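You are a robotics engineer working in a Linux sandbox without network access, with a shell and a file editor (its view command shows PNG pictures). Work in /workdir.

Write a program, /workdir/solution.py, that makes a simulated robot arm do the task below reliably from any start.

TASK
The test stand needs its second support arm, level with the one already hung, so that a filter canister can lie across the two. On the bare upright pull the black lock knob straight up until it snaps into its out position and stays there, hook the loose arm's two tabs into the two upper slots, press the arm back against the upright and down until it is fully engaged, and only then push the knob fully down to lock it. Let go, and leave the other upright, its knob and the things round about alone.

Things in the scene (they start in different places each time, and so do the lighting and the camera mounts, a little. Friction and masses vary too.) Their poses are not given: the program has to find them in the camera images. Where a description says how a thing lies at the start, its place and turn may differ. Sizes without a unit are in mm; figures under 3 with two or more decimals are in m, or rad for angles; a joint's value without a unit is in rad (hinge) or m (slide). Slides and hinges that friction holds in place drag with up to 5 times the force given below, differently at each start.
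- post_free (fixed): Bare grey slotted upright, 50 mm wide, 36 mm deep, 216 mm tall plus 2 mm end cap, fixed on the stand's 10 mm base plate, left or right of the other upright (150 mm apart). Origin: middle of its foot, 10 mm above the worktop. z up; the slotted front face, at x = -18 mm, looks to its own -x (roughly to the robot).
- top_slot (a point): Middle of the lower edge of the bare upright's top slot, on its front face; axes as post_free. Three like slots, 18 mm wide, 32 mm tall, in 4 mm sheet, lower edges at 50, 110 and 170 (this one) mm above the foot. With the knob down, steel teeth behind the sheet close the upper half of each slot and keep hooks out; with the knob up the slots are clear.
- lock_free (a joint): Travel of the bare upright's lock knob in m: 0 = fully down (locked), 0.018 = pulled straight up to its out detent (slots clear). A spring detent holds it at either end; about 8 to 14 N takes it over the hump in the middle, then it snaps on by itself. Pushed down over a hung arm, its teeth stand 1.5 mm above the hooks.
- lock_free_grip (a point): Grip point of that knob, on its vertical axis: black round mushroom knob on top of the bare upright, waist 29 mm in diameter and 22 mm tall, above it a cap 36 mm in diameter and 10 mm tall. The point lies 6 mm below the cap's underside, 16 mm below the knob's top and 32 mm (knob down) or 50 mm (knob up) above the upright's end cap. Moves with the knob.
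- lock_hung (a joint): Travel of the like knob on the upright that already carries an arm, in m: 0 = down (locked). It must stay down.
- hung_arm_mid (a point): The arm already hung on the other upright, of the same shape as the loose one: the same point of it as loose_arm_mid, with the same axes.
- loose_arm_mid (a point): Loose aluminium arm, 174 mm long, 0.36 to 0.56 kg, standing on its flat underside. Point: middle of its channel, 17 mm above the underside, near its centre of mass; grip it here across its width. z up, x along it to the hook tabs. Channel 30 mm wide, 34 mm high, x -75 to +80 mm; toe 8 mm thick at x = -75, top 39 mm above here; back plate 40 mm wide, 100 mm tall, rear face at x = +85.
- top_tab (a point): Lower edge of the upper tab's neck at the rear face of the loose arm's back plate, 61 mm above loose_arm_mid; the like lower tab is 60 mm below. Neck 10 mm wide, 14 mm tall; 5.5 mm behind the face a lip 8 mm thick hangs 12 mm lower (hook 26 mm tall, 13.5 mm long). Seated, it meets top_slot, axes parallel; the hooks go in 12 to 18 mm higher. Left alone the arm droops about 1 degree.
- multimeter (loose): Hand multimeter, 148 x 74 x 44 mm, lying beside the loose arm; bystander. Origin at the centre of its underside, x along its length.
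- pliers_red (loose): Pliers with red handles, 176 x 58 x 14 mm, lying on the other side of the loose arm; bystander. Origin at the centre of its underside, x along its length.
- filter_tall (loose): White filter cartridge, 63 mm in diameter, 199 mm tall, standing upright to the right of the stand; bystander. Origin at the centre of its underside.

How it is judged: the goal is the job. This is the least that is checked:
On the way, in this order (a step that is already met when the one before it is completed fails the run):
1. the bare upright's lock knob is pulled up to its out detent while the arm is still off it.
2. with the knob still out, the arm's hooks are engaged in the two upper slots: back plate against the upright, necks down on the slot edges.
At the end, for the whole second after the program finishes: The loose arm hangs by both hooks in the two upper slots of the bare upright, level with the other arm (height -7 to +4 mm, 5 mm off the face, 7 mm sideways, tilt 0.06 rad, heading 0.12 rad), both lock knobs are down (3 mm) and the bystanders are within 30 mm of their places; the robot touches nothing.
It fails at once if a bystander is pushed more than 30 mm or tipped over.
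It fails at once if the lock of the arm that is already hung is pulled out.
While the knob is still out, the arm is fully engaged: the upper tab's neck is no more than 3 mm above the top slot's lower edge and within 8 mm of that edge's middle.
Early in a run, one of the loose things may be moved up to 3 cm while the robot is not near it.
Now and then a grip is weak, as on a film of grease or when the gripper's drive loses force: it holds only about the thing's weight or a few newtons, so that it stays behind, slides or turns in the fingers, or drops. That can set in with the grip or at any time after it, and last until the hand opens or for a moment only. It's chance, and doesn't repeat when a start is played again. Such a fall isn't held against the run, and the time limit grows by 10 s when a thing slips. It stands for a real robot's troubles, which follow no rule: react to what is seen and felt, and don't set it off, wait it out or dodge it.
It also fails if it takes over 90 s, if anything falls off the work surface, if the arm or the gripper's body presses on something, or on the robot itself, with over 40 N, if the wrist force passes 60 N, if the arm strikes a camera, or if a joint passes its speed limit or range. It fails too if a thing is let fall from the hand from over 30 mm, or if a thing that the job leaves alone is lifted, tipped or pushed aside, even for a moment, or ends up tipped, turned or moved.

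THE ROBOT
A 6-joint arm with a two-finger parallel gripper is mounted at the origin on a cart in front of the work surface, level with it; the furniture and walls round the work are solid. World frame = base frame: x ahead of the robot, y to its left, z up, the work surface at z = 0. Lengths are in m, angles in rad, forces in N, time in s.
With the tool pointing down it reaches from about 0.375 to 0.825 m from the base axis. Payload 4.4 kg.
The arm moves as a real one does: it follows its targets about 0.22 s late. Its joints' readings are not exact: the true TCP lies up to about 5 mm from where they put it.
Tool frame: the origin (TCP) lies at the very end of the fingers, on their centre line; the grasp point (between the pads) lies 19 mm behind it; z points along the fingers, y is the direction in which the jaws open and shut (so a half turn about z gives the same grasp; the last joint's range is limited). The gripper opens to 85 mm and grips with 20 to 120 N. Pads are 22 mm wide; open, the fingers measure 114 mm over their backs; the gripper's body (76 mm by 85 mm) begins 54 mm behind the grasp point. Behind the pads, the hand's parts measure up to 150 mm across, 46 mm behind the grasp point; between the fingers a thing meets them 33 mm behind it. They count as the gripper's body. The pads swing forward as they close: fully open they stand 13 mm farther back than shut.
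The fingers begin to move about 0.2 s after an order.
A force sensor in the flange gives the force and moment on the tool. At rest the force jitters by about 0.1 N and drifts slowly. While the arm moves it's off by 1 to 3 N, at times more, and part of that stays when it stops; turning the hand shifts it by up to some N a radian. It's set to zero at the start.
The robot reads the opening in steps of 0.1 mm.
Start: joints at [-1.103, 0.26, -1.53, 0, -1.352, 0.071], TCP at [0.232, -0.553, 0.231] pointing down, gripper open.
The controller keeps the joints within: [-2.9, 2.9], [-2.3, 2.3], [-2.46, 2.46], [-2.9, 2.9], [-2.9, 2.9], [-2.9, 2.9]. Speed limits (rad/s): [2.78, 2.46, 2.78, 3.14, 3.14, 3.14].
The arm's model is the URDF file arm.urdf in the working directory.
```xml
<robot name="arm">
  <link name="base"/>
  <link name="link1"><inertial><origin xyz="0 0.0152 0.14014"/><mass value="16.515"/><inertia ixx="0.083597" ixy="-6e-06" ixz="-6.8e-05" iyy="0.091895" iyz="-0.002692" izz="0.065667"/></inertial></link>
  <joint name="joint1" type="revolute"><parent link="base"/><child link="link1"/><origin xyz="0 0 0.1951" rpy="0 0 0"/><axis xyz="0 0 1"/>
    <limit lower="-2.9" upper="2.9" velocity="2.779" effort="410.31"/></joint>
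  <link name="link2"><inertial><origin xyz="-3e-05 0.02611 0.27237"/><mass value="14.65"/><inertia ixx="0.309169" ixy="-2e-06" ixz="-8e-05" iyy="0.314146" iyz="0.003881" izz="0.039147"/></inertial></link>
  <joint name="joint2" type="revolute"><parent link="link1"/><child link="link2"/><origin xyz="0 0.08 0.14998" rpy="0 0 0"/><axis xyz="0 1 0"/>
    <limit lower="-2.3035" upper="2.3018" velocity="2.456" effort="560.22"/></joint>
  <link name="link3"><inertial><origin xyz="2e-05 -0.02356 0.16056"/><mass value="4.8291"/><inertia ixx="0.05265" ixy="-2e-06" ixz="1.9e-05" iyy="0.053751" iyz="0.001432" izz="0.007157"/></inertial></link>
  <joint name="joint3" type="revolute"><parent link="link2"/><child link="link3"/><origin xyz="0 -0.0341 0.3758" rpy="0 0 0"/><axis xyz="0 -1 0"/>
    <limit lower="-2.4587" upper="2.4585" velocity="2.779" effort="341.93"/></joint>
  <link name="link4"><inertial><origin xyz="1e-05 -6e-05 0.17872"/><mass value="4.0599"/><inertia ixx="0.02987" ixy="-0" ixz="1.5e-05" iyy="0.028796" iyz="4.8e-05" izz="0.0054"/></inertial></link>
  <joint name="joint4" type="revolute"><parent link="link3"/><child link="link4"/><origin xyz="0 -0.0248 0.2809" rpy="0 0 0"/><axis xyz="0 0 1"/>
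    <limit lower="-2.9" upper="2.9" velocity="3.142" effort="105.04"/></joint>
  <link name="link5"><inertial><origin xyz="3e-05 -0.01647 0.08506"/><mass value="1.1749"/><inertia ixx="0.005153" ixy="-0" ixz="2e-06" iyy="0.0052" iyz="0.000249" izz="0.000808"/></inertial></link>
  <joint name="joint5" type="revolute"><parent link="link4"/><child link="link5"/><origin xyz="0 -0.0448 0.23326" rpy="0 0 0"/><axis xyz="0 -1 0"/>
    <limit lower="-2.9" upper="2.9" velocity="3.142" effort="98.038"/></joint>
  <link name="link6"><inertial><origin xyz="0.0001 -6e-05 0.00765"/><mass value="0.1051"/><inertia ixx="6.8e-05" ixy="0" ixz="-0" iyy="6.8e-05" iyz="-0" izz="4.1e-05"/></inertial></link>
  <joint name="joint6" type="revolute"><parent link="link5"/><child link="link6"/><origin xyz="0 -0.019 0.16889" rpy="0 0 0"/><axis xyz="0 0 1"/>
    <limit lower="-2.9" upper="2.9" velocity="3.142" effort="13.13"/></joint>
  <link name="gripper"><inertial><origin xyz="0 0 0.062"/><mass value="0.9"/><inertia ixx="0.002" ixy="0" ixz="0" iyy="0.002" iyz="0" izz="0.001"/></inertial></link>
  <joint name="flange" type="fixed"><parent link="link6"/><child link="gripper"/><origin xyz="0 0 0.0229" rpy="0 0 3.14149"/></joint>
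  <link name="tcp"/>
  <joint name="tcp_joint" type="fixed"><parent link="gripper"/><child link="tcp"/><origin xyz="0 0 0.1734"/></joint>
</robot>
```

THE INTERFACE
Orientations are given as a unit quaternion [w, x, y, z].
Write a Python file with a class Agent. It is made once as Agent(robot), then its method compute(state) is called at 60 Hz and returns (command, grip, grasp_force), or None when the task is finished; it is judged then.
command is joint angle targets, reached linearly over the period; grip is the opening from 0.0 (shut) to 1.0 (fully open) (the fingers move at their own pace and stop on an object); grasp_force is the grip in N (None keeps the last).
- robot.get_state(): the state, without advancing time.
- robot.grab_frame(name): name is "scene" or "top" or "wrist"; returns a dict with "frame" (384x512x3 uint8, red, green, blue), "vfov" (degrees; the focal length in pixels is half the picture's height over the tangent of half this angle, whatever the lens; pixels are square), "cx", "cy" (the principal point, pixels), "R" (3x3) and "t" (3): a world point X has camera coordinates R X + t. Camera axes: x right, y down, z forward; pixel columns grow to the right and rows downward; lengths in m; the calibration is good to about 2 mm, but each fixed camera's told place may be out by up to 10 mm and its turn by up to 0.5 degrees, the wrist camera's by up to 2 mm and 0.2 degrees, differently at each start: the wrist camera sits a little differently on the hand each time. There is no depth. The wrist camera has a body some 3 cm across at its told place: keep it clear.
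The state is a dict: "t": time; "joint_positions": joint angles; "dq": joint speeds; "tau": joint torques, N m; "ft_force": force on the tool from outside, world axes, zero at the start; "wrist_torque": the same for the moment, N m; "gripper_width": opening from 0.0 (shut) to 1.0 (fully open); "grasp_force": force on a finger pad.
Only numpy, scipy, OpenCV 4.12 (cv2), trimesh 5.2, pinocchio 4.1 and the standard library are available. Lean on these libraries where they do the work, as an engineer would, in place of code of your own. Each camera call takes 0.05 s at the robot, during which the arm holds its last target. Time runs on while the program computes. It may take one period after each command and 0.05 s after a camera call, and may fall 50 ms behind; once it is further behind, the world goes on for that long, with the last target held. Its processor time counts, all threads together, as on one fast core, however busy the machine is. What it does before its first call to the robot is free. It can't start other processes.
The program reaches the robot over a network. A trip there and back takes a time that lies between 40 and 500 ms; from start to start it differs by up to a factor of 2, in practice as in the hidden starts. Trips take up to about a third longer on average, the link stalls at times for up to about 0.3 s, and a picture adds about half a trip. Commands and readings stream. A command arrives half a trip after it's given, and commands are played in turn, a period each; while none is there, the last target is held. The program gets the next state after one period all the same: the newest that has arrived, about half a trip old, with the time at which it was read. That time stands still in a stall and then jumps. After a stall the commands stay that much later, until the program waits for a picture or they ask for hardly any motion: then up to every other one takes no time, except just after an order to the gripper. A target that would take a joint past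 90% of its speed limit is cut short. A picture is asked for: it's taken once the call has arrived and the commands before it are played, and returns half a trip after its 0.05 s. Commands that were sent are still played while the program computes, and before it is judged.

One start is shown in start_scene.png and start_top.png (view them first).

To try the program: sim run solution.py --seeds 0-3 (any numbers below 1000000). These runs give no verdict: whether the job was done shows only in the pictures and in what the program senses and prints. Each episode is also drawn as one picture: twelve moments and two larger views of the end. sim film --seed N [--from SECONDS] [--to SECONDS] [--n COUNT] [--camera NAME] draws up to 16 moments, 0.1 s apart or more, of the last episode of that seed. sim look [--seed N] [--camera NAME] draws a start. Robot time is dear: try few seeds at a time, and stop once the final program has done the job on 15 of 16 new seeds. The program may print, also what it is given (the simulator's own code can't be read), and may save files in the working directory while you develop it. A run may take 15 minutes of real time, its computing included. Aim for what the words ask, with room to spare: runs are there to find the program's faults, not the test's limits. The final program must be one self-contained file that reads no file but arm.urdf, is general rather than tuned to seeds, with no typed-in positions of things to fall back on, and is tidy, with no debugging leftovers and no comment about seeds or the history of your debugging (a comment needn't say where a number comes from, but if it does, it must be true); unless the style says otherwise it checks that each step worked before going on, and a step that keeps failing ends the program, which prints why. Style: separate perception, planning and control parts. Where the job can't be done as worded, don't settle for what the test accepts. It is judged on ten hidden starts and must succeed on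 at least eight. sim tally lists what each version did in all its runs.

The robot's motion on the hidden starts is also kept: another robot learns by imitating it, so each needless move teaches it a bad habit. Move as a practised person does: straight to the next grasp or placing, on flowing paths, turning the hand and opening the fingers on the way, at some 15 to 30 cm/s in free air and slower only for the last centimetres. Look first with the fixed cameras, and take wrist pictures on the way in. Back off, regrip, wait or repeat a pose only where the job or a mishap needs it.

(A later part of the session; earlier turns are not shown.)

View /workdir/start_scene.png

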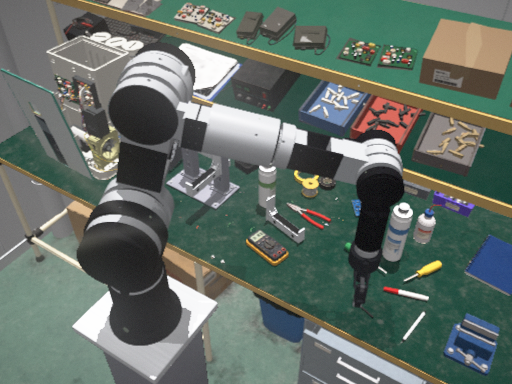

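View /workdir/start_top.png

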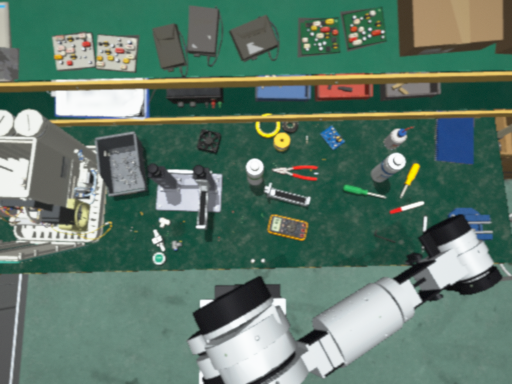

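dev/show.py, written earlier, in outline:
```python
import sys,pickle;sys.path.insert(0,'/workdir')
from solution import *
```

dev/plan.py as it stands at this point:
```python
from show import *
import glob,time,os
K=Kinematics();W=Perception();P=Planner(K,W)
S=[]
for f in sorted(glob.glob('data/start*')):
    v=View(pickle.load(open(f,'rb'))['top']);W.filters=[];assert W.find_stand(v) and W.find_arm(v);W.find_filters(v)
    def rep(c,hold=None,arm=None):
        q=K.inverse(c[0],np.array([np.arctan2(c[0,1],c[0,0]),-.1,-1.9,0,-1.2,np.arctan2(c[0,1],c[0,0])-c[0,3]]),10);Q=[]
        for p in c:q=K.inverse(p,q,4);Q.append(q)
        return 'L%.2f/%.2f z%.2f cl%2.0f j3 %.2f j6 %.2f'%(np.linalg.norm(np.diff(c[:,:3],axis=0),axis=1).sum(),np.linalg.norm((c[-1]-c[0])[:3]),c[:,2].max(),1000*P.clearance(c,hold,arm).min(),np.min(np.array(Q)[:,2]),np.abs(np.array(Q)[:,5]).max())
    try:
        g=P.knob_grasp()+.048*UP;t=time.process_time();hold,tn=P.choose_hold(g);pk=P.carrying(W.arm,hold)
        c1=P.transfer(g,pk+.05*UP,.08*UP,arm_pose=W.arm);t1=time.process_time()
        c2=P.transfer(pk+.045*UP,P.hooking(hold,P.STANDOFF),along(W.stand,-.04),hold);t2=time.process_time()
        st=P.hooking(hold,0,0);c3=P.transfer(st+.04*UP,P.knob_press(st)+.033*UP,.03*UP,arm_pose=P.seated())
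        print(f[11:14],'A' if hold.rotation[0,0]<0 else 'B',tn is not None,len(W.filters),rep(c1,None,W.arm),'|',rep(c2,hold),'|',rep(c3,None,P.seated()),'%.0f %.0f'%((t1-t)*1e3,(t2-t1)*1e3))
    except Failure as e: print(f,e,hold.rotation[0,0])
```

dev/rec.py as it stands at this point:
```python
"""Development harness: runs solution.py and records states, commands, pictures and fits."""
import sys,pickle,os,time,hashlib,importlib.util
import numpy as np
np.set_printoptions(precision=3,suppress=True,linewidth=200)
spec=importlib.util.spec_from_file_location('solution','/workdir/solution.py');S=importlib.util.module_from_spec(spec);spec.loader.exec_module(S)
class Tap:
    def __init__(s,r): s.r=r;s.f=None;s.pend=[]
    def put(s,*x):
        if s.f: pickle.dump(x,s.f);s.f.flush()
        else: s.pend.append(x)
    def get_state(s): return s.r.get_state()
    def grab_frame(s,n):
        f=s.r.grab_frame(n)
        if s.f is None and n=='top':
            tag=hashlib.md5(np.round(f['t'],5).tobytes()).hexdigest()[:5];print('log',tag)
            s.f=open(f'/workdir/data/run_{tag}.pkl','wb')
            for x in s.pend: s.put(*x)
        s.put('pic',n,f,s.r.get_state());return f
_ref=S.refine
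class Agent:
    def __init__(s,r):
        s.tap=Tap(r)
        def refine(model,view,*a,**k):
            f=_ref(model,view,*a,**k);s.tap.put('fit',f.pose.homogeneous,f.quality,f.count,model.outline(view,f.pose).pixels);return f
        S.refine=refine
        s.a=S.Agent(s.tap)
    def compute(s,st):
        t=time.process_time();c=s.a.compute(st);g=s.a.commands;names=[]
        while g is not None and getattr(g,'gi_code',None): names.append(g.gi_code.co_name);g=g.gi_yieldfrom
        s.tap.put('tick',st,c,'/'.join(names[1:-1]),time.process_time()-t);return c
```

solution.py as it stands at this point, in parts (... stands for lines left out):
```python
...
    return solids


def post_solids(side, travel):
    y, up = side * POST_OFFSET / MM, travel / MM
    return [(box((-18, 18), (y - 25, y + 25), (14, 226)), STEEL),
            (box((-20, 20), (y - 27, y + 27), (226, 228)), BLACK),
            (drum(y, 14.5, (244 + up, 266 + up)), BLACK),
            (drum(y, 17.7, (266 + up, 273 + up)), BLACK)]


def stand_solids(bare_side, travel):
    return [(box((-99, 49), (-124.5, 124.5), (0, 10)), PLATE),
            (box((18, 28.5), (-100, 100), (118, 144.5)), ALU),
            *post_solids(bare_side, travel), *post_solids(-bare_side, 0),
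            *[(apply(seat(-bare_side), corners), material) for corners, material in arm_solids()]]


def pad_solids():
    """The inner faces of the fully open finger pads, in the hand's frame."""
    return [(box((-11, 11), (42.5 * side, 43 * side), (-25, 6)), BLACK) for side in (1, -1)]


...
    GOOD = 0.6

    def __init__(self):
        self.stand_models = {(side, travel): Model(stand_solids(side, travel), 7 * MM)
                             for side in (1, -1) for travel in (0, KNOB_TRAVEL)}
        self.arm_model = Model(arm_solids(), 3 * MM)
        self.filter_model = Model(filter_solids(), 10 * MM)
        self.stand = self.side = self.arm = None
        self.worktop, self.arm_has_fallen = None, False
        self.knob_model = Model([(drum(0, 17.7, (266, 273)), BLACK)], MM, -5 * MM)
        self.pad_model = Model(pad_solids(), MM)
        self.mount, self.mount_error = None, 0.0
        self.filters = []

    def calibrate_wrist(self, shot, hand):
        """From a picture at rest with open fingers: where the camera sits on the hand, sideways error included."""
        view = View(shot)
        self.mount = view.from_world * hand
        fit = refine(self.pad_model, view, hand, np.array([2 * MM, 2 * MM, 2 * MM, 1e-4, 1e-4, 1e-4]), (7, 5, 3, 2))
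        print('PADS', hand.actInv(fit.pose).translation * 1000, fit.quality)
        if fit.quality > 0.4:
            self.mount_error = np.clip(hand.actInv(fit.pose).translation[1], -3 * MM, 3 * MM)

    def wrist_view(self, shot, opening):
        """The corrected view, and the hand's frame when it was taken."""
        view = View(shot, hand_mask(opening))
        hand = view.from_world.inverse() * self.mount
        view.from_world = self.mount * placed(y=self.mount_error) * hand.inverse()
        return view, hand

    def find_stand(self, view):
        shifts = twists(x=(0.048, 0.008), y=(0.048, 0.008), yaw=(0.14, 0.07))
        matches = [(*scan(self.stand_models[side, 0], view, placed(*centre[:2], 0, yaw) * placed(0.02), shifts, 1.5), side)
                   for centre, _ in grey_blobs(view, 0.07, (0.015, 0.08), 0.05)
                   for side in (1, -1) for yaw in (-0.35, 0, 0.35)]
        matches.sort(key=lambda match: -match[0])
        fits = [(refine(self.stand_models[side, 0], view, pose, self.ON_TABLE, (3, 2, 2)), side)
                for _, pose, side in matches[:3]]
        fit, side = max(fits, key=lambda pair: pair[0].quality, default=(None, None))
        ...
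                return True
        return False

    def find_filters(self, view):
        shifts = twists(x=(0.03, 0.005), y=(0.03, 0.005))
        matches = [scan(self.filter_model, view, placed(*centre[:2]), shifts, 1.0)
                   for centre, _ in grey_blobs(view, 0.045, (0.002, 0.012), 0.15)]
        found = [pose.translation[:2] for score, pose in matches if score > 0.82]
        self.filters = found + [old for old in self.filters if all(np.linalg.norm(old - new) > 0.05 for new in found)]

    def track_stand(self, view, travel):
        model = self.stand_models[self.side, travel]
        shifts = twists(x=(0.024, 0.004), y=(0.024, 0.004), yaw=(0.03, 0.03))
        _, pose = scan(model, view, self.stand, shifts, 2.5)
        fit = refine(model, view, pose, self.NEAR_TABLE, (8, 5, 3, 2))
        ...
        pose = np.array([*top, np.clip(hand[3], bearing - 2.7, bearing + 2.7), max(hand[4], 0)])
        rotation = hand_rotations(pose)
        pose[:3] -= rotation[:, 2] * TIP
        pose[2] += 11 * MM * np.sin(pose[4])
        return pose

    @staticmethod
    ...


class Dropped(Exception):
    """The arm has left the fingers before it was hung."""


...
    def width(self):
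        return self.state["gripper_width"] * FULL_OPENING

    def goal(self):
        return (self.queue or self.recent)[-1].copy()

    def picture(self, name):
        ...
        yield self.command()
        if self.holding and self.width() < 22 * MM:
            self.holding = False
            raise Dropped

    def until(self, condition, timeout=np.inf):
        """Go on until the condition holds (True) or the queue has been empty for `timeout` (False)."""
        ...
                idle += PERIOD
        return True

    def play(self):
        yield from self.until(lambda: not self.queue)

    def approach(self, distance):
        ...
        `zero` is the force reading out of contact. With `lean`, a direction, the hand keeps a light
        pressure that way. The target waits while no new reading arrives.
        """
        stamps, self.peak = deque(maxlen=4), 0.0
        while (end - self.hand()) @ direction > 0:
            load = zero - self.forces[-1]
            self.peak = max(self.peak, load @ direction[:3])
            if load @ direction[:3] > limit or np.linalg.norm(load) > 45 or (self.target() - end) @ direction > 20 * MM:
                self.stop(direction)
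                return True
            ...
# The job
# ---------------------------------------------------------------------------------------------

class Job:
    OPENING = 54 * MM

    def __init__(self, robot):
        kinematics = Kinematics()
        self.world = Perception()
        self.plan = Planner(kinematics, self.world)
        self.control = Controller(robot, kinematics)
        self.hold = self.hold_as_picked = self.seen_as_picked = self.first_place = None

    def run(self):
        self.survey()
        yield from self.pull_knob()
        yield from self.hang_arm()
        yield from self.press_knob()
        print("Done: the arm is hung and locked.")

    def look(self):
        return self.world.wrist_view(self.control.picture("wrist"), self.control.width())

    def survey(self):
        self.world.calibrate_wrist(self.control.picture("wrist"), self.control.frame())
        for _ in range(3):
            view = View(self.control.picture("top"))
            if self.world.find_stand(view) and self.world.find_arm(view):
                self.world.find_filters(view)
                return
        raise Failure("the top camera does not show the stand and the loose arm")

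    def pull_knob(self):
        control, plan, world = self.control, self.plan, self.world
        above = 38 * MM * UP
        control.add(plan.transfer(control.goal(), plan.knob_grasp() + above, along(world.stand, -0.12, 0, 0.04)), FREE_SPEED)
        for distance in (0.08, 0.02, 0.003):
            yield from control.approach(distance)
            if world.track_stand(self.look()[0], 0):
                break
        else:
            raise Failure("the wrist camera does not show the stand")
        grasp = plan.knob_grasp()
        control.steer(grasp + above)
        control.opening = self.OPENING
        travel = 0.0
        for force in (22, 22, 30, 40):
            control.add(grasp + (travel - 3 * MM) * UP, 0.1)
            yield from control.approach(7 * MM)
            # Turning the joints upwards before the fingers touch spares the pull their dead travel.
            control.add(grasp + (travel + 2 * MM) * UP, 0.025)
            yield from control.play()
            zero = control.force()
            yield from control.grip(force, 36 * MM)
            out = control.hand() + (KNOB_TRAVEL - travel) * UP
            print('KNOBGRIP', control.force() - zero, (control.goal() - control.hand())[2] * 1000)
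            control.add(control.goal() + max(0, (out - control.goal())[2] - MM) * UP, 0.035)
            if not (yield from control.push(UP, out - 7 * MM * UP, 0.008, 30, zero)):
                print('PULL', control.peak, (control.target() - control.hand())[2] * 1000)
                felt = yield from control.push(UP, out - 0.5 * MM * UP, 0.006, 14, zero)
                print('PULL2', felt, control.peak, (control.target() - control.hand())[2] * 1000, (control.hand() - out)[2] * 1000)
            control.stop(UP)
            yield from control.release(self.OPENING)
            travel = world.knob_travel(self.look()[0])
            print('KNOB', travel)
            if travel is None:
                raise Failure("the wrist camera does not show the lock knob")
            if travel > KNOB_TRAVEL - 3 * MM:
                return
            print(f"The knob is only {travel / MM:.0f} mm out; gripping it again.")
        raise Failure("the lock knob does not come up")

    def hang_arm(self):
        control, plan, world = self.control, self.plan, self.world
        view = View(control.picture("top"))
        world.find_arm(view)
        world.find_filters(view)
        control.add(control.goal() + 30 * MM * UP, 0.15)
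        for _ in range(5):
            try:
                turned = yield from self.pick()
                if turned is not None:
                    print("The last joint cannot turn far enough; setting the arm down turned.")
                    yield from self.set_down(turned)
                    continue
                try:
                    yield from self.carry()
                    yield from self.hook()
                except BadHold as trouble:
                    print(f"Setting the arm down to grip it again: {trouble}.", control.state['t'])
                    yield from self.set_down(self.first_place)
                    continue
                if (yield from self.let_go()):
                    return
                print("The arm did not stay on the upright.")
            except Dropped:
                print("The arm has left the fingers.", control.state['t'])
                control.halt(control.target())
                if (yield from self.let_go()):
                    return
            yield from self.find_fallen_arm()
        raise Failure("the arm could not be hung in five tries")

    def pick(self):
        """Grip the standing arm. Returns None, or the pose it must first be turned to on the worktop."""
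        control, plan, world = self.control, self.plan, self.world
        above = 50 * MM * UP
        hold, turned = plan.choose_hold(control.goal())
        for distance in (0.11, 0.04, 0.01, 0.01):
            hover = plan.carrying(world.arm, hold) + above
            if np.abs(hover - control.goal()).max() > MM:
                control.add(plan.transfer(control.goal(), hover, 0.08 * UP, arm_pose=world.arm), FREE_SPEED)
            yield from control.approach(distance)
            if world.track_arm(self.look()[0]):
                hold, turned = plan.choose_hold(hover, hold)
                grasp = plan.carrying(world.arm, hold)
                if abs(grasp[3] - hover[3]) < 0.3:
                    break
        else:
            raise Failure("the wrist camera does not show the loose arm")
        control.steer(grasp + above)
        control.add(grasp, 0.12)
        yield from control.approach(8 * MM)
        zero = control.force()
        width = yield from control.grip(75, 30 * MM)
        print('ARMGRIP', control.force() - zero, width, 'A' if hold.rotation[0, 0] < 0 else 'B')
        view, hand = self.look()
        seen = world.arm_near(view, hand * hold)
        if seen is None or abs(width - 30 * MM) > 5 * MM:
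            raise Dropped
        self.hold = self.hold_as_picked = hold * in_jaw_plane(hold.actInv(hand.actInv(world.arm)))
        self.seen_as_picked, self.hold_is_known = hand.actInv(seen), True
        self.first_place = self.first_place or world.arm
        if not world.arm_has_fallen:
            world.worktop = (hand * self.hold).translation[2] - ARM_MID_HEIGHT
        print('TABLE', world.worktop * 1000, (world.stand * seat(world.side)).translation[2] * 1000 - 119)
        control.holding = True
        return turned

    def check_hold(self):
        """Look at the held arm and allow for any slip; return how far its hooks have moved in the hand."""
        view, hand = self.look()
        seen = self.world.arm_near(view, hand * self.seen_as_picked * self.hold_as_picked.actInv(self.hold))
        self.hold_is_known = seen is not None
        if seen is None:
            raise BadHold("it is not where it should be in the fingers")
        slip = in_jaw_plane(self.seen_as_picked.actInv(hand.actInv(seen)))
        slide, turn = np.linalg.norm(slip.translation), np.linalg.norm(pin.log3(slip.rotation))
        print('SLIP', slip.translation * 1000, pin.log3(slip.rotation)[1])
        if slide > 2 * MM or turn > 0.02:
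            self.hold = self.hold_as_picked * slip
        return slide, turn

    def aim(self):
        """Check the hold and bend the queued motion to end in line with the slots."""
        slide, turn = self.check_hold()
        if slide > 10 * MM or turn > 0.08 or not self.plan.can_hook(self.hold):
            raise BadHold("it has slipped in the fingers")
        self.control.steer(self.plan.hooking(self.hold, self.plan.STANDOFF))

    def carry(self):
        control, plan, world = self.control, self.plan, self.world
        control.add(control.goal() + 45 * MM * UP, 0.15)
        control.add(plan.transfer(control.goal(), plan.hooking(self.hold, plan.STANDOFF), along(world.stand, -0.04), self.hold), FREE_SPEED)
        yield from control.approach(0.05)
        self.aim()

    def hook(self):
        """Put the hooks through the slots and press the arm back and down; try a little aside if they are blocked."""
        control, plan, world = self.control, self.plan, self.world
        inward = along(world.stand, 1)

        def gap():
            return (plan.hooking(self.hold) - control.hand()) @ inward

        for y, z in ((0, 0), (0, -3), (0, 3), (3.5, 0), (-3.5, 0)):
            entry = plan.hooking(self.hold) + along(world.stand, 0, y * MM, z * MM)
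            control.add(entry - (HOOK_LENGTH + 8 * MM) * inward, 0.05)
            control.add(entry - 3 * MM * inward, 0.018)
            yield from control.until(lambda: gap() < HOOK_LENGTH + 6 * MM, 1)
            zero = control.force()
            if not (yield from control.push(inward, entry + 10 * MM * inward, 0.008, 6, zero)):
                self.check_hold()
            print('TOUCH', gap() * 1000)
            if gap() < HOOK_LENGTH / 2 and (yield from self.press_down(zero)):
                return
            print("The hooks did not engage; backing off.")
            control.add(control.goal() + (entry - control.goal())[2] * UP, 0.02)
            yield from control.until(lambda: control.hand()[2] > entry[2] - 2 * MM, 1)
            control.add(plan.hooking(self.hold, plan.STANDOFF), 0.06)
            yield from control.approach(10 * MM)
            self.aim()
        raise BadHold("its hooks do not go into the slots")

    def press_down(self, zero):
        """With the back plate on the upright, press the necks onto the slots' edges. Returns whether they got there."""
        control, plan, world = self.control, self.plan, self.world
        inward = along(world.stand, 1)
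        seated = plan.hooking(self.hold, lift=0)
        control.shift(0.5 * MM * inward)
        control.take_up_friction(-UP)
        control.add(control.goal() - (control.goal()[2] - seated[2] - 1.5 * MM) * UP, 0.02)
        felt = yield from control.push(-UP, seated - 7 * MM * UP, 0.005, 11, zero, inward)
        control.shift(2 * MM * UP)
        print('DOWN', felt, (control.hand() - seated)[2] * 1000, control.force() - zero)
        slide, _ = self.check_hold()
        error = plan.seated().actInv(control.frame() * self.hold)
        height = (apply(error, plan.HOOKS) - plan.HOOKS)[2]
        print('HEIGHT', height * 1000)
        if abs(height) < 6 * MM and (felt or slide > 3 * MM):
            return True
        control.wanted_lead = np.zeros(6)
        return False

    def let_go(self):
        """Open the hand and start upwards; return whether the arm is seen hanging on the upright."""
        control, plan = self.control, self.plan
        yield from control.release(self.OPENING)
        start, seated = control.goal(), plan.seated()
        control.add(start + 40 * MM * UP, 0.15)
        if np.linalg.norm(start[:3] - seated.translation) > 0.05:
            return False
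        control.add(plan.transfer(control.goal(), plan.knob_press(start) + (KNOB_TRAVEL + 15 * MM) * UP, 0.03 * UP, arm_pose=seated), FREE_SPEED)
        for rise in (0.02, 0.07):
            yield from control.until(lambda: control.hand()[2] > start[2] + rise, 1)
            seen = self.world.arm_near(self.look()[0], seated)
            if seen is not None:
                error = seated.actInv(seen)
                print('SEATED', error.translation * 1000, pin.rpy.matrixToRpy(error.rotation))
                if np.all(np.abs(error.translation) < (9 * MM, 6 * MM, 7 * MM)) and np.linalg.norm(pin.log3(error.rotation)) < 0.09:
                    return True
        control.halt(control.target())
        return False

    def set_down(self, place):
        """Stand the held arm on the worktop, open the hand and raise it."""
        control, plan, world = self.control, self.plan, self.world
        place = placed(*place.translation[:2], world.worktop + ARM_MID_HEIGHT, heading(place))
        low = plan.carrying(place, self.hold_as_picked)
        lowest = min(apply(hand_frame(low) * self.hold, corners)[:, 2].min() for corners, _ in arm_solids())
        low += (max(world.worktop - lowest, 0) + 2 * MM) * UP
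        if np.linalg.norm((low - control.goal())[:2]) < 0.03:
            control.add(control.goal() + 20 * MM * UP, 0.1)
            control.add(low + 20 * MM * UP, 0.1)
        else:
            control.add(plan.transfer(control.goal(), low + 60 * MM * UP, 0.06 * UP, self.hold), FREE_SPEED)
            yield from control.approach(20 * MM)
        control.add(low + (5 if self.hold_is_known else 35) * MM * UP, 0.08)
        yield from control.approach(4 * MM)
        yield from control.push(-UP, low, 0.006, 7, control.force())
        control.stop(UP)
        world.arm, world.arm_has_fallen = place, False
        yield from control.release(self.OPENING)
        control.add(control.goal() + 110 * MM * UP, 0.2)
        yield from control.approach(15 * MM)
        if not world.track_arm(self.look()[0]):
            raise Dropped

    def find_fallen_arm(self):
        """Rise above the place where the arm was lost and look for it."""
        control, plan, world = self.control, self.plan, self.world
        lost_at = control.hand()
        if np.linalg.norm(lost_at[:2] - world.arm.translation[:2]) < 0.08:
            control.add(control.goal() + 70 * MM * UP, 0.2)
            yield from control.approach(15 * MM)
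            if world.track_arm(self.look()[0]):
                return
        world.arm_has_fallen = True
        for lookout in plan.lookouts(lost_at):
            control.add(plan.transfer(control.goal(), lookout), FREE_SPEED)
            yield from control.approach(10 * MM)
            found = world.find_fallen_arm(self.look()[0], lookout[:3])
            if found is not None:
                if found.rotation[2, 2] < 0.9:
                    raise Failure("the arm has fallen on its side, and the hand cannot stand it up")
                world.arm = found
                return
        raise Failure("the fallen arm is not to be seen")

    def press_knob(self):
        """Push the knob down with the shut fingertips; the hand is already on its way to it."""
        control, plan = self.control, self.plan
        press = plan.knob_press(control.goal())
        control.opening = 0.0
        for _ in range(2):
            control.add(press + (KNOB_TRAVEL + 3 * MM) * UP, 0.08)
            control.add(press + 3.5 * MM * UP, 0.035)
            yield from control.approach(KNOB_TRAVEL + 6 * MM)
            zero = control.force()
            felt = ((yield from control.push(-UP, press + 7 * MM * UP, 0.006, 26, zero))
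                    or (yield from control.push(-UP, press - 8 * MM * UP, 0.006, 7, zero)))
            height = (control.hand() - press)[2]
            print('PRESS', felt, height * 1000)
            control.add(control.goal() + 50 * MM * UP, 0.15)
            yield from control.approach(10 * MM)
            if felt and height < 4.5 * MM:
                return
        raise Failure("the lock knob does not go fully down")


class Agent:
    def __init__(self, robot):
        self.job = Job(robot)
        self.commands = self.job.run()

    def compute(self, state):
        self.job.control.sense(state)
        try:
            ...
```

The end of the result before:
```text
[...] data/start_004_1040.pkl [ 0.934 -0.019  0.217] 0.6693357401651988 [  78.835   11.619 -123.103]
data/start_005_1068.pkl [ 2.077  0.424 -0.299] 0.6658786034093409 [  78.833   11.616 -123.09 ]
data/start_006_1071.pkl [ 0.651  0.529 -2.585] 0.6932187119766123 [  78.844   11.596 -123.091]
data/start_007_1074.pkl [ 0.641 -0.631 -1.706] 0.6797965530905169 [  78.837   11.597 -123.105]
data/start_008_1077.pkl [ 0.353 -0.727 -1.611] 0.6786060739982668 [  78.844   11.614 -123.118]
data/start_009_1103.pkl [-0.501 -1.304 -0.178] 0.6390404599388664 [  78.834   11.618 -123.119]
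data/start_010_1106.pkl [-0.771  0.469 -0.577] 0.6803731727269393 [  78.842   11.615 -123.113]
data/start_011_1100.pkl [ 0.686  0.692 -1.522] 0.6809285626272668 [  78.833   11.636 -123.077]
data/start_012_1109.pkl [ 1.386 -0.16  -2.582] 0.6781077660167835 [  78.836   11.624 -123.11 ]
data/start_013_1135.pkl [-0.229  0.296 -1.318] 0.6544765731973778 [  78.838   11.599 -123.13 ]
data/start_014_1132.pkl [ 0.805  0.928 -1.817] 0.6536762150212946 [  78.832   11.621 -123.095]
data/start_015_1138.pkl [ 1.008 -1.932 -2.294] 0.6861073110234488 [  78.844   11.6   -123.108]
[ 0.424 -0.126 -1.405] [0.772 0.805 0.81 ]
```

```bash
cd /workdir && cat > dev/near.py <<'E'
from show import *
import glob,time
K=Kinematics();W=Perception();ims=[]
for f in sorted(glob.glob('data/start*')):
    v=View(pickle.load(open(f,'rb'))['top']);t=time.process_time();W.find_arm(v);t1=time.process_time();W.find_filters(v);t2=time.process_time()
    print('%.0f %.0f'%((t1-t)*1e3,(t2-t1)*1e3),end=' | ')
    g=np.stack(np.meshgrid(np.arange(-160,160),np.arange(-160,160)),-1)*MM
    P=apply(W.arm,np.dstack([g[...,0],-g[...,1],0*g[...,0]+.01]).reshape(-1,3))
    px=v.project(apply(v.from_world,P)).reshape(320,320,2)
    im=cv2.remap(v.rgb,np.float32(px),None,cv2.INTER_CUBIC)
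    cv2.rectangle(im,(160-12,160-42),(160+20,160+42),(255,0,255),1);ims.append(im)
cv2.imwrite('pics/z.png',np.vstack([np.hstack(ims[i:i+4]) for i in range(0,16,4)])[...,::-1])
E
python dev/near.py
```

View /workdir/pics/z.png

```text
343 162 | 365 216 | 433 179 | 536 188 | 294 190 | 409 173 | 375 192 | 413 208 | 643 204 | 409 165 | 378 189 | 401 174 | 475 194 | 436 165 | 431 205 | 363 193 |
```

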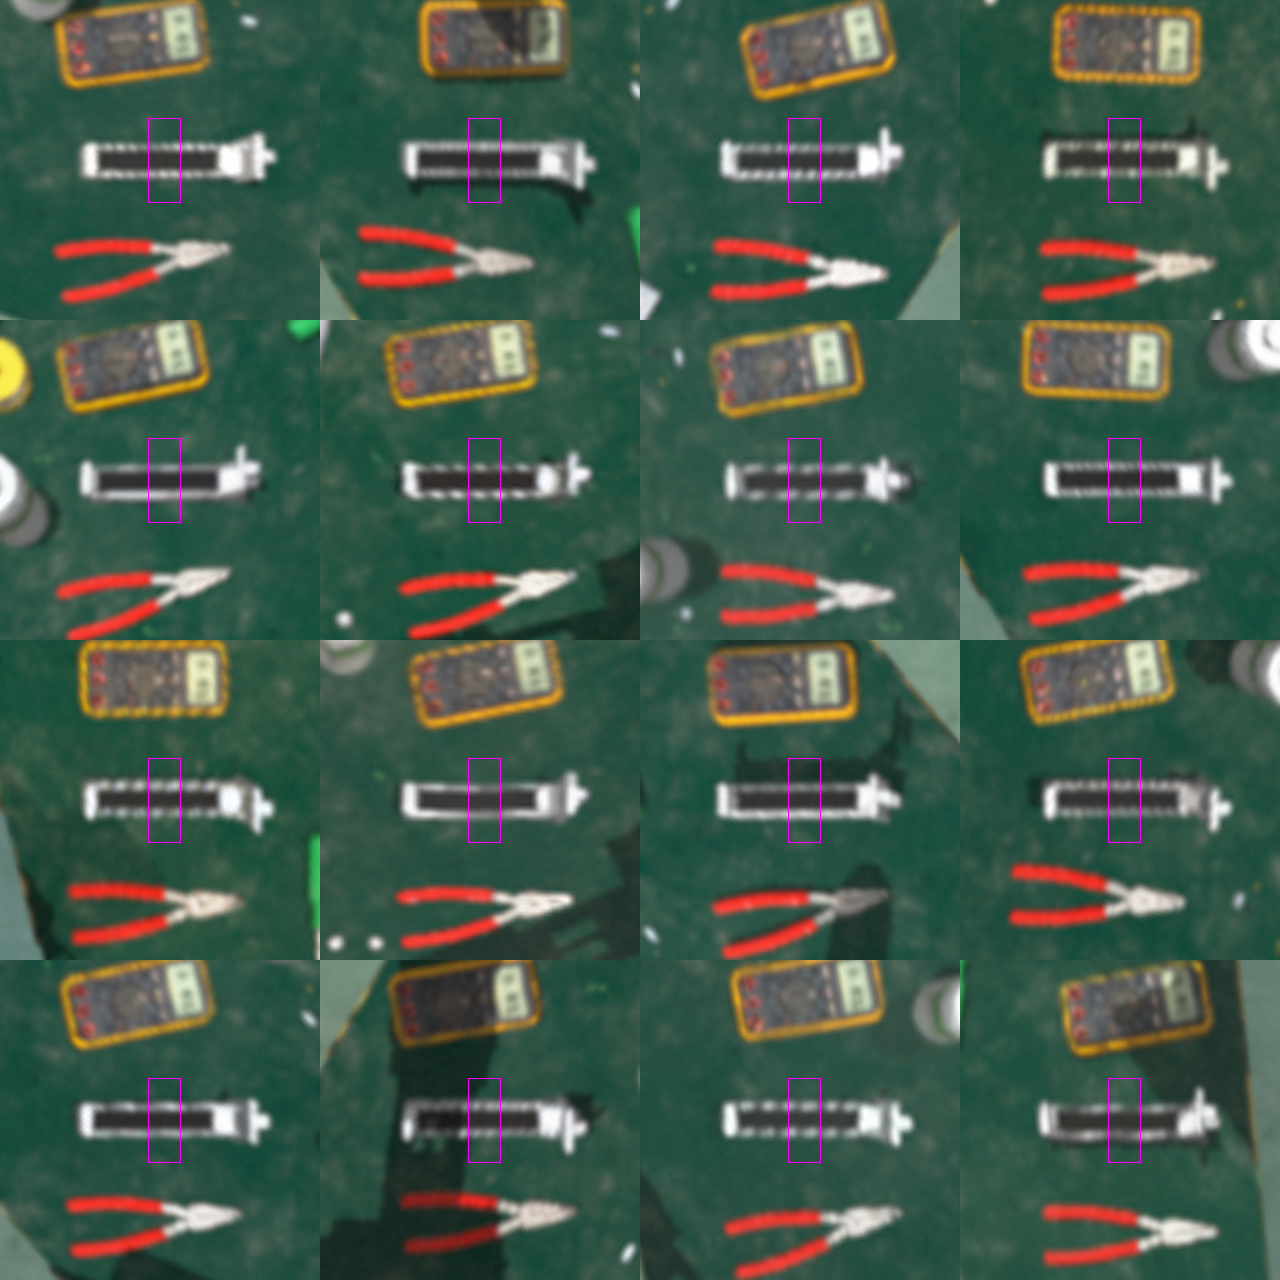

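```bash
cd /workdir && cp solution.py dev/v1.py && cat > dev/patch1.py <<'E'
s=open('solution.py').read()
def rep(a,b):
    global s
    assert s.count(a)==1,(s.count(a),a)
    s=s.replace(a,b)
rep("box((-11, 11), (42.5 * side, 43 * side), (-25, 6))","box((-10.6, 11.4), (42.5 * side, 43 * side), (-26.4, 4.6))")
rep("""        self.stand = self.side = self.arm = None
        self.worktop, self.arm_has_fallen = None, False
        self.knob_model = Model([(drum(0, 17.7, (266, 273)), BLACK)], MM, -5 * MM)
        self.pad_model = Model(pad_solids(), MM)
        self.mount, self.mount_error = None, 0.0
        self.filters = []
""","""        self.knob_model = Model([(drum(0, 17.7, (266, 273)), BLACK)], MM, -5 * MM)
        self.pad_model = Model(pad_solids(), MM)
        self.mount, self.mount_error = None, placed()
        self.stand = self.side = self.arm = self.worktop = None
        self.arm_has_fallen = False
        self.filters = []
""")
rep("""        self.stand_models = {(side, travel): Model(stand_solids(side, travel), 7 * MM)
                             for side in (1, -1) for travel in (0, KNOB_TRAVEL)}
""","""        self.stand_models = {side: Model(stand_solids(side), 7 * MM) for side in (1, -1)}
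""")
rep("""def post_solids(side, travel):
    y, up = side * POST_OFFSET / MM, travel / MM
""","""def post_solids(side):
    y = side * POST_OFFSET / MM
""")
rep("(244 + up, 266 + up)","(244, 266)");rep("(266 + up, 273 + up)","(266, 273)")
rep("def stand_solids(bare_side, travel):","def stand_solids(bare_side):")
rep("*post_solids(bare_side, travel), *post_solids(-bare_side, 0),","*post_solids(1), *post_solids(-1),")
rep("""        matches = [(*scan(self.stand_models[side, 0], view, placed(*centre[:2], 0, yaw) * placed(0.02), shifts, 1.5), side)
                   for centre, _ in grey_blobs(view, 0.07, (0.015, 0.08), 0.05)
                   for side in (1, -1) for yaw in (-0.35, 0, 0.35)]
""","""        guesses = [placed(*centre[:2], 0, yaw) * placed(0.02)
                   for centre, _ in grey_blobs(view, 0.07, (0.015, 0.08), 0.05) for yaw in (-0.35, 0, 0.35)]
        matches = [(*scan(model, view, guess, shifts, 1.5), side)
                   for guess in guesses for side, model in self.stand_models.items()]
""")
rep("self.stand_models[side, 0], view, pose","self.stand_models[side], view, pose")
rep("""    def track_stand(self, view, travel):
        model = self.stand_models[self.side, travel]
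""","""    def track_stand(self, view):
        model = self.stand_models[self.side]
""")
rep('where the camera sits on the hand, sideways error included."""','where the camera sits on the hand, and its error."""')
rep("        print('PADS', hand.actInv(fit.pose).translation * 1000, fit.quality)\n","")
rep("np.clip(hand.actInv(fit.pose).translation[1], -3 * MM, 3 * MM)","placed(*np.clip(hand.actInv(fit.pose).translation, -2.5 * MM, 2.5 * MM))")
rep("self.mount * placed(y=self.mount_error) * hand.inverse()","self.mount * self.mount_error * hand.inverse()")
rep("""    def find_filters(self, view):
        shifts = twists(x=(0.03, 0.005), y=(0.03, 0.005))
        matches = [scan(self.filter_model, view, placed(*centre[:2]), shifts, 1.0)
                   for centre, _ in grey_blobs(view, 0.045, (0.002, 0.012), 0.15)]
        found = [pose.translation[:2] for score, pose in matches if score > 0.82]
        self.filters = found + [old for old in self.filters if all(np.linalg.norm(old - new) > 0.05 for new in found)]
""","""    def filter_near(self, view, point):
        score, pose = scan(self.filter_model, view, placed(*point[:2]), twists(x=(0.03, 0.005), y=(0.03, 0.005)), 1.0)
        return pose.translation[:2] if score > 0.82 else None

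    def find_filters(self, view):
        found = [self.filter_near(view, centre) for centre, _ in grey_blobs(view, 0.045, (0.002, 0.012), 0.15)]
        self.filters = [centre for centre in found if centre is not None]

    def follow_loose_things(self, view):
        \"\"\"Allow for things that have been moved a little; those that the robot hides keep their places.\"\"\"
        shifts = twists(x=(0.035, 0.005), y=(0.036, 0.004), yaw=(0.24, 0.06))
        score, pose = scan(self.arm_model, view, self.arm, shifts, 1.0)
        fit = refine(self.arm_model, view, pose, self.ON_TABLE, (2, 2))
        if score > 0.55 and fit.quality > self.GOOD:
            self.arm = fit.pose
        found = [self.filter_near(view, centre) for centre in self.filters]
        self.filters = [old if new is None else new for old, new in zip(self.filters, found)]
""")
rep("        pose[2] += 11 * MM * np.sin(pose[4])\n","        pose[2] += (2 + 4 * np.sin(pose[4])) * MM\n")
rep("stamps, self.peak = deque(maxlen=4), 0.0","stamps = deque(maxlen=4)")
rep("            self.peak = max(self.peak, load @ direction[:3])\n","")
rep("""    def goal(self):
""","""    def grip_is_weak(self):
        return self.state["grasp_force"] < 0.4 * self.grip_force

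    def goal(self):
""")
rep("""    def play(self):
""","""    def abandon(self):
        \"\"\"Come smoothly to rest, giving up the queued motion.\"\"\"
        self.queue.clear()

    def play(self):
""")
s=s[:s.index("class Job:")]+'''class Job:
    KNOB_OPENING = 54 * MM
    ARM_OPENING = 49 * MM

    def __init__(self, robot):
        kinematics = Kinematics()
        self.world = Perception()
        self.plan = Planner(kinematics, self.world)
        self.control = Controller(robot, kinematics)
        self.hold = self.hold_as_picked = self.seen_as_picked = self.first_place = None

    def run(self):
        self.survey()
        yield from self.pull_knob()
        yield from self.hang_arm()
        yield from self.press_knob()
        print("Done: the arm is hung and locked.")

    def look(self):
        return self.world.wrist_view(self.control.picture("wrist"), self.control.width())

    def survey(self):
        self.world.calibrate_wrist(self.control.picture("wrist"), self.control.frame())
        for _ in range(3):
            view = View(self.control.picture("top"))
            if self.world.find_stand(view) and self.world.find_arm(view):
                self.world.find_filters(view)
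                return
        raise Failure("the top camera does not show the stand and the loose arm")

    def pull_knob(self):
        """Grip the knob by its cap and draw it up to its stop; friction can keep it from snapping there."""
        control, plan, world = self.control, self.plan, self.world
        above = 38 * MM * UP
        arrival = along(world.stand, -0.12, 0, 0.04)
        control.add(plan.transfer(control.goal(), plan.knob_grasp() + above, arrival), FREE_SPEED)
        for distance in (0.08, 0.02, 0.003):
            yield from control.approach(distance)
            if world.track_stand(self.look()[0]):
                break
        else:
            raise Failure("the wrist camera does not show the stand")
        grasp = plan.knob_grasp()
        control.steer(grasp + above)
        control.opening = self.KNOB_OPENING
        travel = 0.0
        for force in (22, 22, 30, 40):
            control.add(grasp + (travel - 3 * MM) * UP, 0.1)
            yield from control.approach(7 * MM)
            # Turning the joints upwards before the fingers touch spares the pull their dead travel.
            control.add(grasp + (travel + 2 * MM) * UP, 0.025)
            yield from control.play()
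            zero = control.force()
            yield from control.grip(force, 36 * MM)
            out = control.hand() + (KNOB_TRAVEL - travel) * UP
            control.add(control.goal() + max(0, (out - control.goal())[2] - MM) * UP, 0.035)
            if not (yield from control.push(UP, out - 7 * MM * UP, 0.008, 30, zero)):
                yield from control.push(UP, out - 0.5 * MM * UP, 0.006, 14, zero)
            control.stop(UP)
            yield from control.release(self.KNOB_OPENING)
            travel = world.knob_travel(self.look()[0])
            if travel is None:
                raise Failure("the wrist camera does not show the lock knob")
            print(f"The knob is seen {travel / MM:.0f} mm out.")
            if travel > KNOB_TRAVEL - 4 * MM:
                return
            travel = max(travel, 0.0)
        raise Failure("the lock knob does not come up")

    def hang_arm(self):
        control = self.control
        self.world.follow_loose_things(View(control.picture("top")))
        control.add(control.goal() + 30 * MM * UP, 0.15)
        for _ in range(5):
            try:
                if not (yield from self.bring_arm()):
                    continue
            except Dropped as mishap:
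                print(f"Lost the arm: {mishap}.")
                control.abandon()
            if (yield from self.let_go()):
                return
            yield from self.find_fallen_arm()
        raise Failure("the arm could not be hung in five tries")

    def bring_arm(self):
        """Take the arm to the upright and engage it (True), or end with it standing on the worktop again (False)."""
        turned = yield from self.pick()
        if turned is not None:
            print("The last joint cannot turn far enough; setting the arm down turned.")
            yield from self.set_down(turned, 3 * MM)
            return False
        try:
            yield from self.carry()
            yield from self.hook()
        except BadHold as mishap:
            print(f"Setting the arm down to grip it again: {mishap}.")
            self.control.abandon()
            yield from self.set_down(self.first_place, 20 * MM)
            return False
        return True

    def pick(self):
        """Grip the standing arm. Returns None, or the pose it must first be turned to on the worktop."""
        control, plan, world = self.control, self.plan, self.world
        above = 50 * MM * UP
        hold, turned = plan.choose_hold(control.goal())
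        for distance in (0.11, 0.04, 0.01, 0.01):
            hover = plan.carrying(world.arm, hold) + above
            if np.abs(hover - control.goal()).max() > MM:
                control.add(plan.transfer(control.goal(), hover, 0.08 * UP, arm_pose=world.arm), FREE_SPEED)
            yield from control.approach(distance)
            if world.track_arm(self.look()[0]):
                hold, turned = plan.choose_hold(hover, hold)
                grasp = plan.carrying(world.arm, hold)
                if abs(grasp[3] - hover[3]) < 0.3:
                    break
        else:
            raise Failure("the wrist camera does not show the loose arm")
        control.opening = self.ARM_OPENING
        control.steer(grasp + above)
        control.add(grasp, 0.12)
        yield from control.approach(8 * MM)
        width = yield from control.grip(75, 30 * MM)
        view, hand = self.look()
        seen = world.arm_near(view, hand * hold)
        if seen is None or abs(width - 30 * MM) > 5 * MM or control.grip_is_weak():
            raise Dropped("the fingers have no firm hold on it")
        self.hold = self.hold_as_picked = hold * in_jaw_plane(hold.actInv(hand.actInv(world.arm)))
        self.seen_as_picked = hand.actInv(seen)
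        if self.first_place is None:
            self.first_place = world.arm
        if not world.arm_has_fallen:
            world.worktop = (hand * self.hold).translation[2] - ARM_MID_HEIGHT
        control.holding = True
        return turned

    def check_hold(self):
        """Look at the held arm and allow for any slip; return whether it is still held well enough to be hung."""
        view, hand = self.look()
        seen = self.world.arm_near(view, hand * self.seen_as_picked * self.hold_as_picked.actInv(self.hold))
        if seen is None:
            return False
        slip = in_jaw_plane(self.seen_as_picked.actInv(hand.actInv(seen)))
        slide, turn = np.linalg.norm(slip.translation), np.linalg.norm(pin.log3(slip.rotation))
        doubt = 1 if self.hold.rotation[0, 0] > 0 else 2  # the toe shows a slip less well than the back plate
        if slide > 2 * MM * doubt or turn > 0.02 * doubt:
            print(f"The arm has slid {slide / MM:.0f} mm and turned {turn:.2f} rad in the fingers.")
            self.hold = self.hold_as_picked * slip
        return slide < 10 * MM and turn < 0.08

    def aim(self):
        """Check the hold and bend the queued motion to end in line with the slots."""
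        if not (self.check_hold() and self.plan.can_hook(self.hold)):
            raise BadHold("it has slipped too far to be hooked in")
        self.control.steer(self.plan.hooking(self.hold, self.plan.STANDOFF))

    def carry(self):
        control, plan = self.control, self.plan
        start, standoff = control.goal(), plan.hooking(self.hold, plan.STANDOFF)
        control.add(start + 45 * MM * UP, 0.15)
        control.add(plan.transfer(control.goal(), standoff, along(self.world.stand, -0.04), self.hold), FREE_SPEED)
        yield from control.until(lambda: control.hand()[2] > start[2] + 15 * MM, 1)
        if not self.check_hold() or control.grip_is_weak() or self.hold is not self.hold_as_picked:
            raise BadHold("the grip does not bear its weight")
        yield from control.approach(0.05)
        self.aim()

    def hook(self):
        """Put the hooks through the slots and press the arm back and down; try a little aside if they are blocked."""
        control, plan, world = self.control, self.plan, self.world
        inward = along(world.stand, 1)

        def gap():
            return (plan.hooking(self.hold) - control.hand()) @ inward

        for y, z in ((0, 0), (0, 3), (0, -3), (3.5, 0), (-3.5, 0)):
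            entry = plan.hooking(self.hold) + along(world.stand, 0, y * MM, z * MM)
            control.add(entry - (HOOK_LENGTH + 8 * MM) * inward, 0.05)
            control.add(entry - 3 * MM * inward, 0.018)
            yield from control.until(lambda: gap() < HOOK_LENGTH + 6 * MM, 1)
            zero = control.force()
            if not (yield from control.push(inward, entry + 10 * MM * inward, 0.008, 6, zero)):
                self.check_hold()
            if gap() < HOOK_LENGTH / 2 and (yield from self.press_down(zero)):
                return
            print("The hooks did not engage; backing off.")
            control.wanted_lead = np.zeros(6)
            yield from control.push(UP, entry - 2 * MM * UP, 0.008, 15, zero)
            if (yield from control.push(-inward, entry - (HOOK_LENGTH + 2 * MM) * inward, 0.012, 15, zero)):
                if not (yield from self.press_down(zero)):
                    raise Failure("the hooks are caught in the slots")
                return
            control.add(plan.hooking(self.hold, plan.STANDOFF), 0.08)
            yield from control.approach(10 * MM)
            self.aim()
        raise BadHold("its hooks do not go into the slots")

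    def press_down(self, zero):
        """With the back plate on the upright, press the necks onto the slots' edges; return whether they got there."""
        control = self.control
        inward = along(self.world.stand, 1)
        seated = self.plan.hooking(self.hold, lift=0)
        control.shift(0.5 * MM * inward)
        control.take_up_friction(-UP)
        control.add(control.goal() - (control.goal()[2] - seated[2] - 1.5 * MM) * UP, 0.02)
        felt = yield from control.push(-UP, seated - 7 * MM * UP, 0.005, 11, zero, inward)
        control.shift(2 * MM * UP)
        height = (control.hand() - seated)[2]
        print(f"Pressed the arm down to {height / MM:+.1f} mm from its seat; {'a' if felt else 'no'} stop was felt.")
        return (felt and abs(height) < 3 * MM) or self.arm_hangs()

    def arm_hangs(self):
        """Whether the wrist camera shows the arm in its place on the upright."""
        seated = self.plan.seated()
        seen = self.world.arm_near(self.look()[0], seated)
        if seen is None:
            return False
        error = seated.actInv(seen)
        return (np.all(np.abs(error.translation) < (9 * MM, 6 * MM, 7 * MM))
                and np.linalg.norm(pin.log3(error.rotation)) < 0.11)

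    def let_go(self):
        """Open the hand and raise it, bound for the knob if at the stand; return whether the arm hangs there."""
        control, plan = self.control, self.plan
        yield from control.release(self.KNOB_OPENING)
        start, seated = control.goal(), plan.seated()
        control.add(start + 40 * MM * UP, 0.15)
        if np.linalg.norm(start[:3] - seated.translation) > 0.07:
            return False
        over_knob = plan.knob_press(start) + (KNOB_TRAVEL + 15 * MM) * UP
        control.add(plan.transfer(control.goal(), over_knob, 0.03 * UP, arm_pose=seated), FREE_SPEED)
        for rise in (0.02, 0.07):
            yield from control.until(lambda: control.hand()[2] > start[2] + rise, 1)
            if self.arm_hangs():
                return True
        print("The arm does not hang on the upright.")
        control.abandon()
        return False

    def set_down(self, place, sag):
        """Stand the arm, which may have sunk by `sag` in the fingers, on the worktop; open the hand and raise it."""
        control, plan, world = self.control, self.plan, self.world
        place = placed(*place.translation[:2], world.worktop + ARM_MID_HEIGHT, heading(place))
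        low = plan.carrying(place, self.hold_as_picked) + 2 * MM * UP
        if np.linalg.norm((low - control.goal())[:2]) < 0.03:
            over = low + max((control.goal() - low)[2], sag + 5 * MM) * UP
            control.add(control.goal() + (over - control.goal())[2] * UP, 0.1)
            control.add(over, 0.1)
        else:
            control.add(plan.transfer(control.goal(), low + 70 * MM * UP, 0.06 * UP, self.hold), FREE_SPEED)
        control.add(low + sag * UP, 0.06)
        yield from control.approach(20 * MM)
        yield from control.push(-UP, low, 0.006, 15, control.force())
        control.stop(UP)
        world.arm, world.arm_has_fallen = place, False
        yield from control.release(self.KNOB_OPENING)
        control.add(control.goal() + 40 * MM * UP, 0.15)
        yield from self.find_fallen_arm()

    def find_fallen_arm(self):
        """Rise above the place where the arm left the hand and look for it."""
        control, plan, world = self.control, self.plan, self.world
        lost_at = control.hand()
        if np.linalg.norm(lost_at[:2] - world.arm.translation[:2]) < 0.08:
            control.add(control.goal() + max(0, 0.12 - control.goal()[2]) * UP, 0.2)
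            yield from control.approach(15 * MM)
            if world.track_arm(self.look()[0]):
                return
        world.arm_has_fallen = True
        for lookout in plan.lookouts(lost_at):
            control.add(plan.transfer(control.goal(), lookout), FREE_SPEED)
            yield from control.approach(10 * MM)
            found = world.find_fallen_arm(self.look()[0], lookout[:3])
            if found is not None:
                if found.rotation[2, 2] < 0.9:
                    raise Failure("the arm has fallen on its side, and the hand cannot stand it up")
                world.arm = found
                return
        raise Failure("the fallen arm is not to be seen")

    def press_knob(self):
        """Push the knob down with the shut fingertips; the hand is already on its way to it."""
        control = self.control
        press = self.plan.knob_press(control.goal())
        control.opening = 0.0
        for _ in range(2):
            control.add(press + (KNOB_TRAVEL + 3 * MM) * UP, 0.08)
            control.add(press + 4 * MM * UP, 0.035)
            yield from control.approach(KNOB_TRAVEL + 6 * MM)
            zero = control.force()
            felt = ((yield from control.push(-UP, press + 7 * MM * UP, 0.006, 26, zero))
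                    or (yield from control.push(-UP, press - 8 * MM * UP, 0.006, 7, zero)))
            height = (control.hand() - press)[2]
            print(f"Pushed the knob to {height / MM:+.1f} mm from fully down; {'a' if felt else 'no'} stop was felt.")
            control.add(control.goal() + 50 * MM * UP, 0.15)
            yield from control.approach(10 * MM)
            if felt and height < 4 * MM:
                return
        raise Failure("the lock knob does not go fully down")


'''+s[s.index("class Agent:"):]
rep("            raise Dropped\n",'            raise Dropped("it has left the fingers")\n')
rep('"""The arm has left the fingers before it was hung."""','"""The fingers do not hold the arm, though it is not yet hung."""')
open('solution.py','w').write(s)
E
python dev/patch1.py && python dev/plan.py && sim run dev/rec.py --seeds 4-7
```

```text
000 B False 1 L0.49/0.45 z0.34 cl 5 j3 -2.10 j6 1.15 | L0.42/0.38 z0.14 cl22 j3 -2.40 j6 1.16 | L0.21/0.19 z0.34 cl 9 j3 -2.10 j6 0.71 117 74
001 B False 1 L0.62/0.57 z0.33 cl 5 j3 -2.24 j6 0.84 | L0.66/0.54 z0.23 cl22 j3 -2.40 j6 1.10 | L0.21/0.19 z0.34 cl 9 j3 -1.98 j6 1.00 158 161
002 B False 1 L0.42/0.38 z0.33 cl 5 j3 -2.03 j6 2.41 | L0.26/0.25 z0.14 cl22 j3 -2.41 j6 2.41 | L0.21/0.19 z0.34 cl 9 j3 -2.22 j6 0.10 127 47
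003 B False 2 L0.45/0.42 z0.33 cl 5 j3 -2.14 j6 0.95 | L0.30/0.29 z0.14 cl22 j3 -2.30 j6 0.95 | L0.21/0.19 z0.34 cl 9 j3 -2.08 j6 0.24 81 34
004 A False 2 L0.58/0.53 z0.33 cl 5 j3 -1.89 j6 1.01 | L0.59/0.48 z0.22 cl22 j3 -1.93 j6 2.46 | L0.22/0.19 z0.34 cl 6 j3 -1.61 j6 2.58 131 159
005 B False 1 L0.52/0.49 z0.33 cl 5 j3 -2.17 j6 1.50 | L0.51/0.40 z0.22 cl22 j3 -2.19 j6 1.49 | L0.21/0.19 z0.34 cl 9 j3 -1.95 j6 0.71 112 181
006 A False 1 L0.52/0.48 z0.33 cl 5 j3 -1.89 j6 0.58 | L0.51/0.40 z0.22 cl22 j3 -1.88 j6 2.60 | L0.22/0.19 z0.34 cl 6 j3 -1.66 j6 2.68 110 192
007 B False 1 L0.40/0.37 z0.33 cl 5 j3 -2.28 j6 0.42 | L0.27/0.26 z0.14 cl22 j3 -2.36 j6 0.52 | L0.21/0.19 z0.34 cl 9 j3 -2.14 j6 0.46 80 33
008 B False 1 L0.69/0.65 z0.33 cl 5 j3 -2.27 j6 0.80 | L0.70/0.60 z0.23 cl22 j3 -2.36 j6 1.07 | L0.21/0.19 z0.34 cl 9 j3 -1.95 j6 0.97 232 70
009 B False 1 L0.61/0.56 z0.33 cl 5 j3 -2.22 j6 1.68 | L0.59/0.49 z0.23 cl22 j3 -2.23 j6 1.67 | L0.21/0.19 z0.34 cl 9 j3 -1.90 j6 0.95 128 185
010 A False 1 L0.69/0.64 z0.33 cl 5 j3 -2.14 j6 0.90 | L0.69/0.59 z0.22 cl22 j3 -2.18 j6 2.28 | L0.22/0.19 z0.34 cl 6 j3 -1.75 j6 2.45 122 163
011 B False 1 L0.61/0.56 z0.33 cl 5 j3 -2.17 j6 0.97 | L0.64/0.51 z0.23 cl22 j3 -2.35 j6 1.04 | L0.21/0.19 z0.34 cl 9 j3 -1.94 j6 0.94 140 180
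012 B False 1 L0.51/0.48 z0.33 cl 5 j3 -2.20 j6 0.42 | L0.48/0.38 z0.22 cl22 j3 -2.25 j6 0.38 | L0.21/0.19 z0.34 cl 9 j3 -2.09 j6 0.31 147 152
013 B False 1 L0.59/0.53 z0.33 cl 5 j3 -2.25 j6 1.33 | L0.59/0.48 z0.23 cl22 j3 -2.38 j6 1.34 | L0.21/0.19 z0.34 cl 9 j3 -2.08 j6 0.93 126 191
014 B False 1 L0.41/0.38 z0.33 cl 5 j3 -2.22 j6 0.35 | L0.28/0.27 z0.14 cl22 j3 -2.34 j6 0.52 | L0.21/0.19 z0.34 cl 9 j3 -2.13 j6 0.45 97 46
015 A False 1 L0.62/0.60 z0.33 cl 5 j3 -2.07 j6 0.71 | L0.63/0.53 z0.22 cl22 j3 -2.07 j6 2.45 | L0.22/0.19 z0.34 cl 6 j3 -1.73 j6 2.57 91 195
seed 4: ran (26.62 s, 0.37 s of it while the program computed)
  peaks (forces smoothed over 0.04 s; joint_speed as a share of its limit): {'wrist_N': 38.84, 'joint_speed': 0.31}
  printed:
    log 802b9
    The knob is seen 16 mm out.
    Pressed the arm down to +0.1 mm from its seat; a stop was felt.
    Pushed the knob to +0.2 mm from fully down; a stop was felt.
    Done: the arm is hung and locked.
seed 5: ran (25.27 s, 0.31 s of it while the program computed)
  peaks (forces smoothed over 0.04 s; joint_speed as a share of its limit): {'wrist_N': 26.04, 'joint_speed': 0.23}
  printed:
    log 6d226
    The knob is seen 17 mm out.
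    The arm has slid 5 mm and turned 0.00 rad in the fingers.
    Pressed the arm down to -0.8 mm from its seat; a stop was felt.
    Pushed the knob to +1.1 mm from fully down; a stop was felt.
    Done: the arm is hung and locked.
seed 6: ran (27.08 s, 0.3 s of it while the program computed)
  peaks (forces smoothed over 0.04 s; joint_speed as a share of its limit): {'wrist_N': 33.51, 'joint_speed': 0.36}
  printed:
    log c6a9f
    The knob is seen 17 mm out.
    Pressed the arm down to +0.3 mm from its seat; a stop was felt.
    Pushed the knob to -0.0 mm from fully down; a stop was felt.
    Done: the arm is hung and locked.
seed 7: ran (22.46 s, 0.23 s of it while the program computed)
  peaks (forces smoothed over 0.04 s; joint_speed as a share of its limit): {'wrist_N': 27.17, 'joint_speed': 0.24}
  printed:
    log 64d7d
    The knob is seen 16 mm out.
    Pressed the arm down to -0.3 mm from its seat; a stop was felt.
    Pushed the knob to +0.2 mm from fully down; a stop was felt.
    Done: the arm is hung and locked.
seed 4 drawn, picture: /workdir/pics/film_43_4.png
seed 5 drawn, picture: /workdir/pics/film_43_5.png
seed 6 drawn, picture: /workdir/pics/film_43_6.png
seed 7 drawn, picture: /workdir/pics/film_43_7.png
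4 run
```

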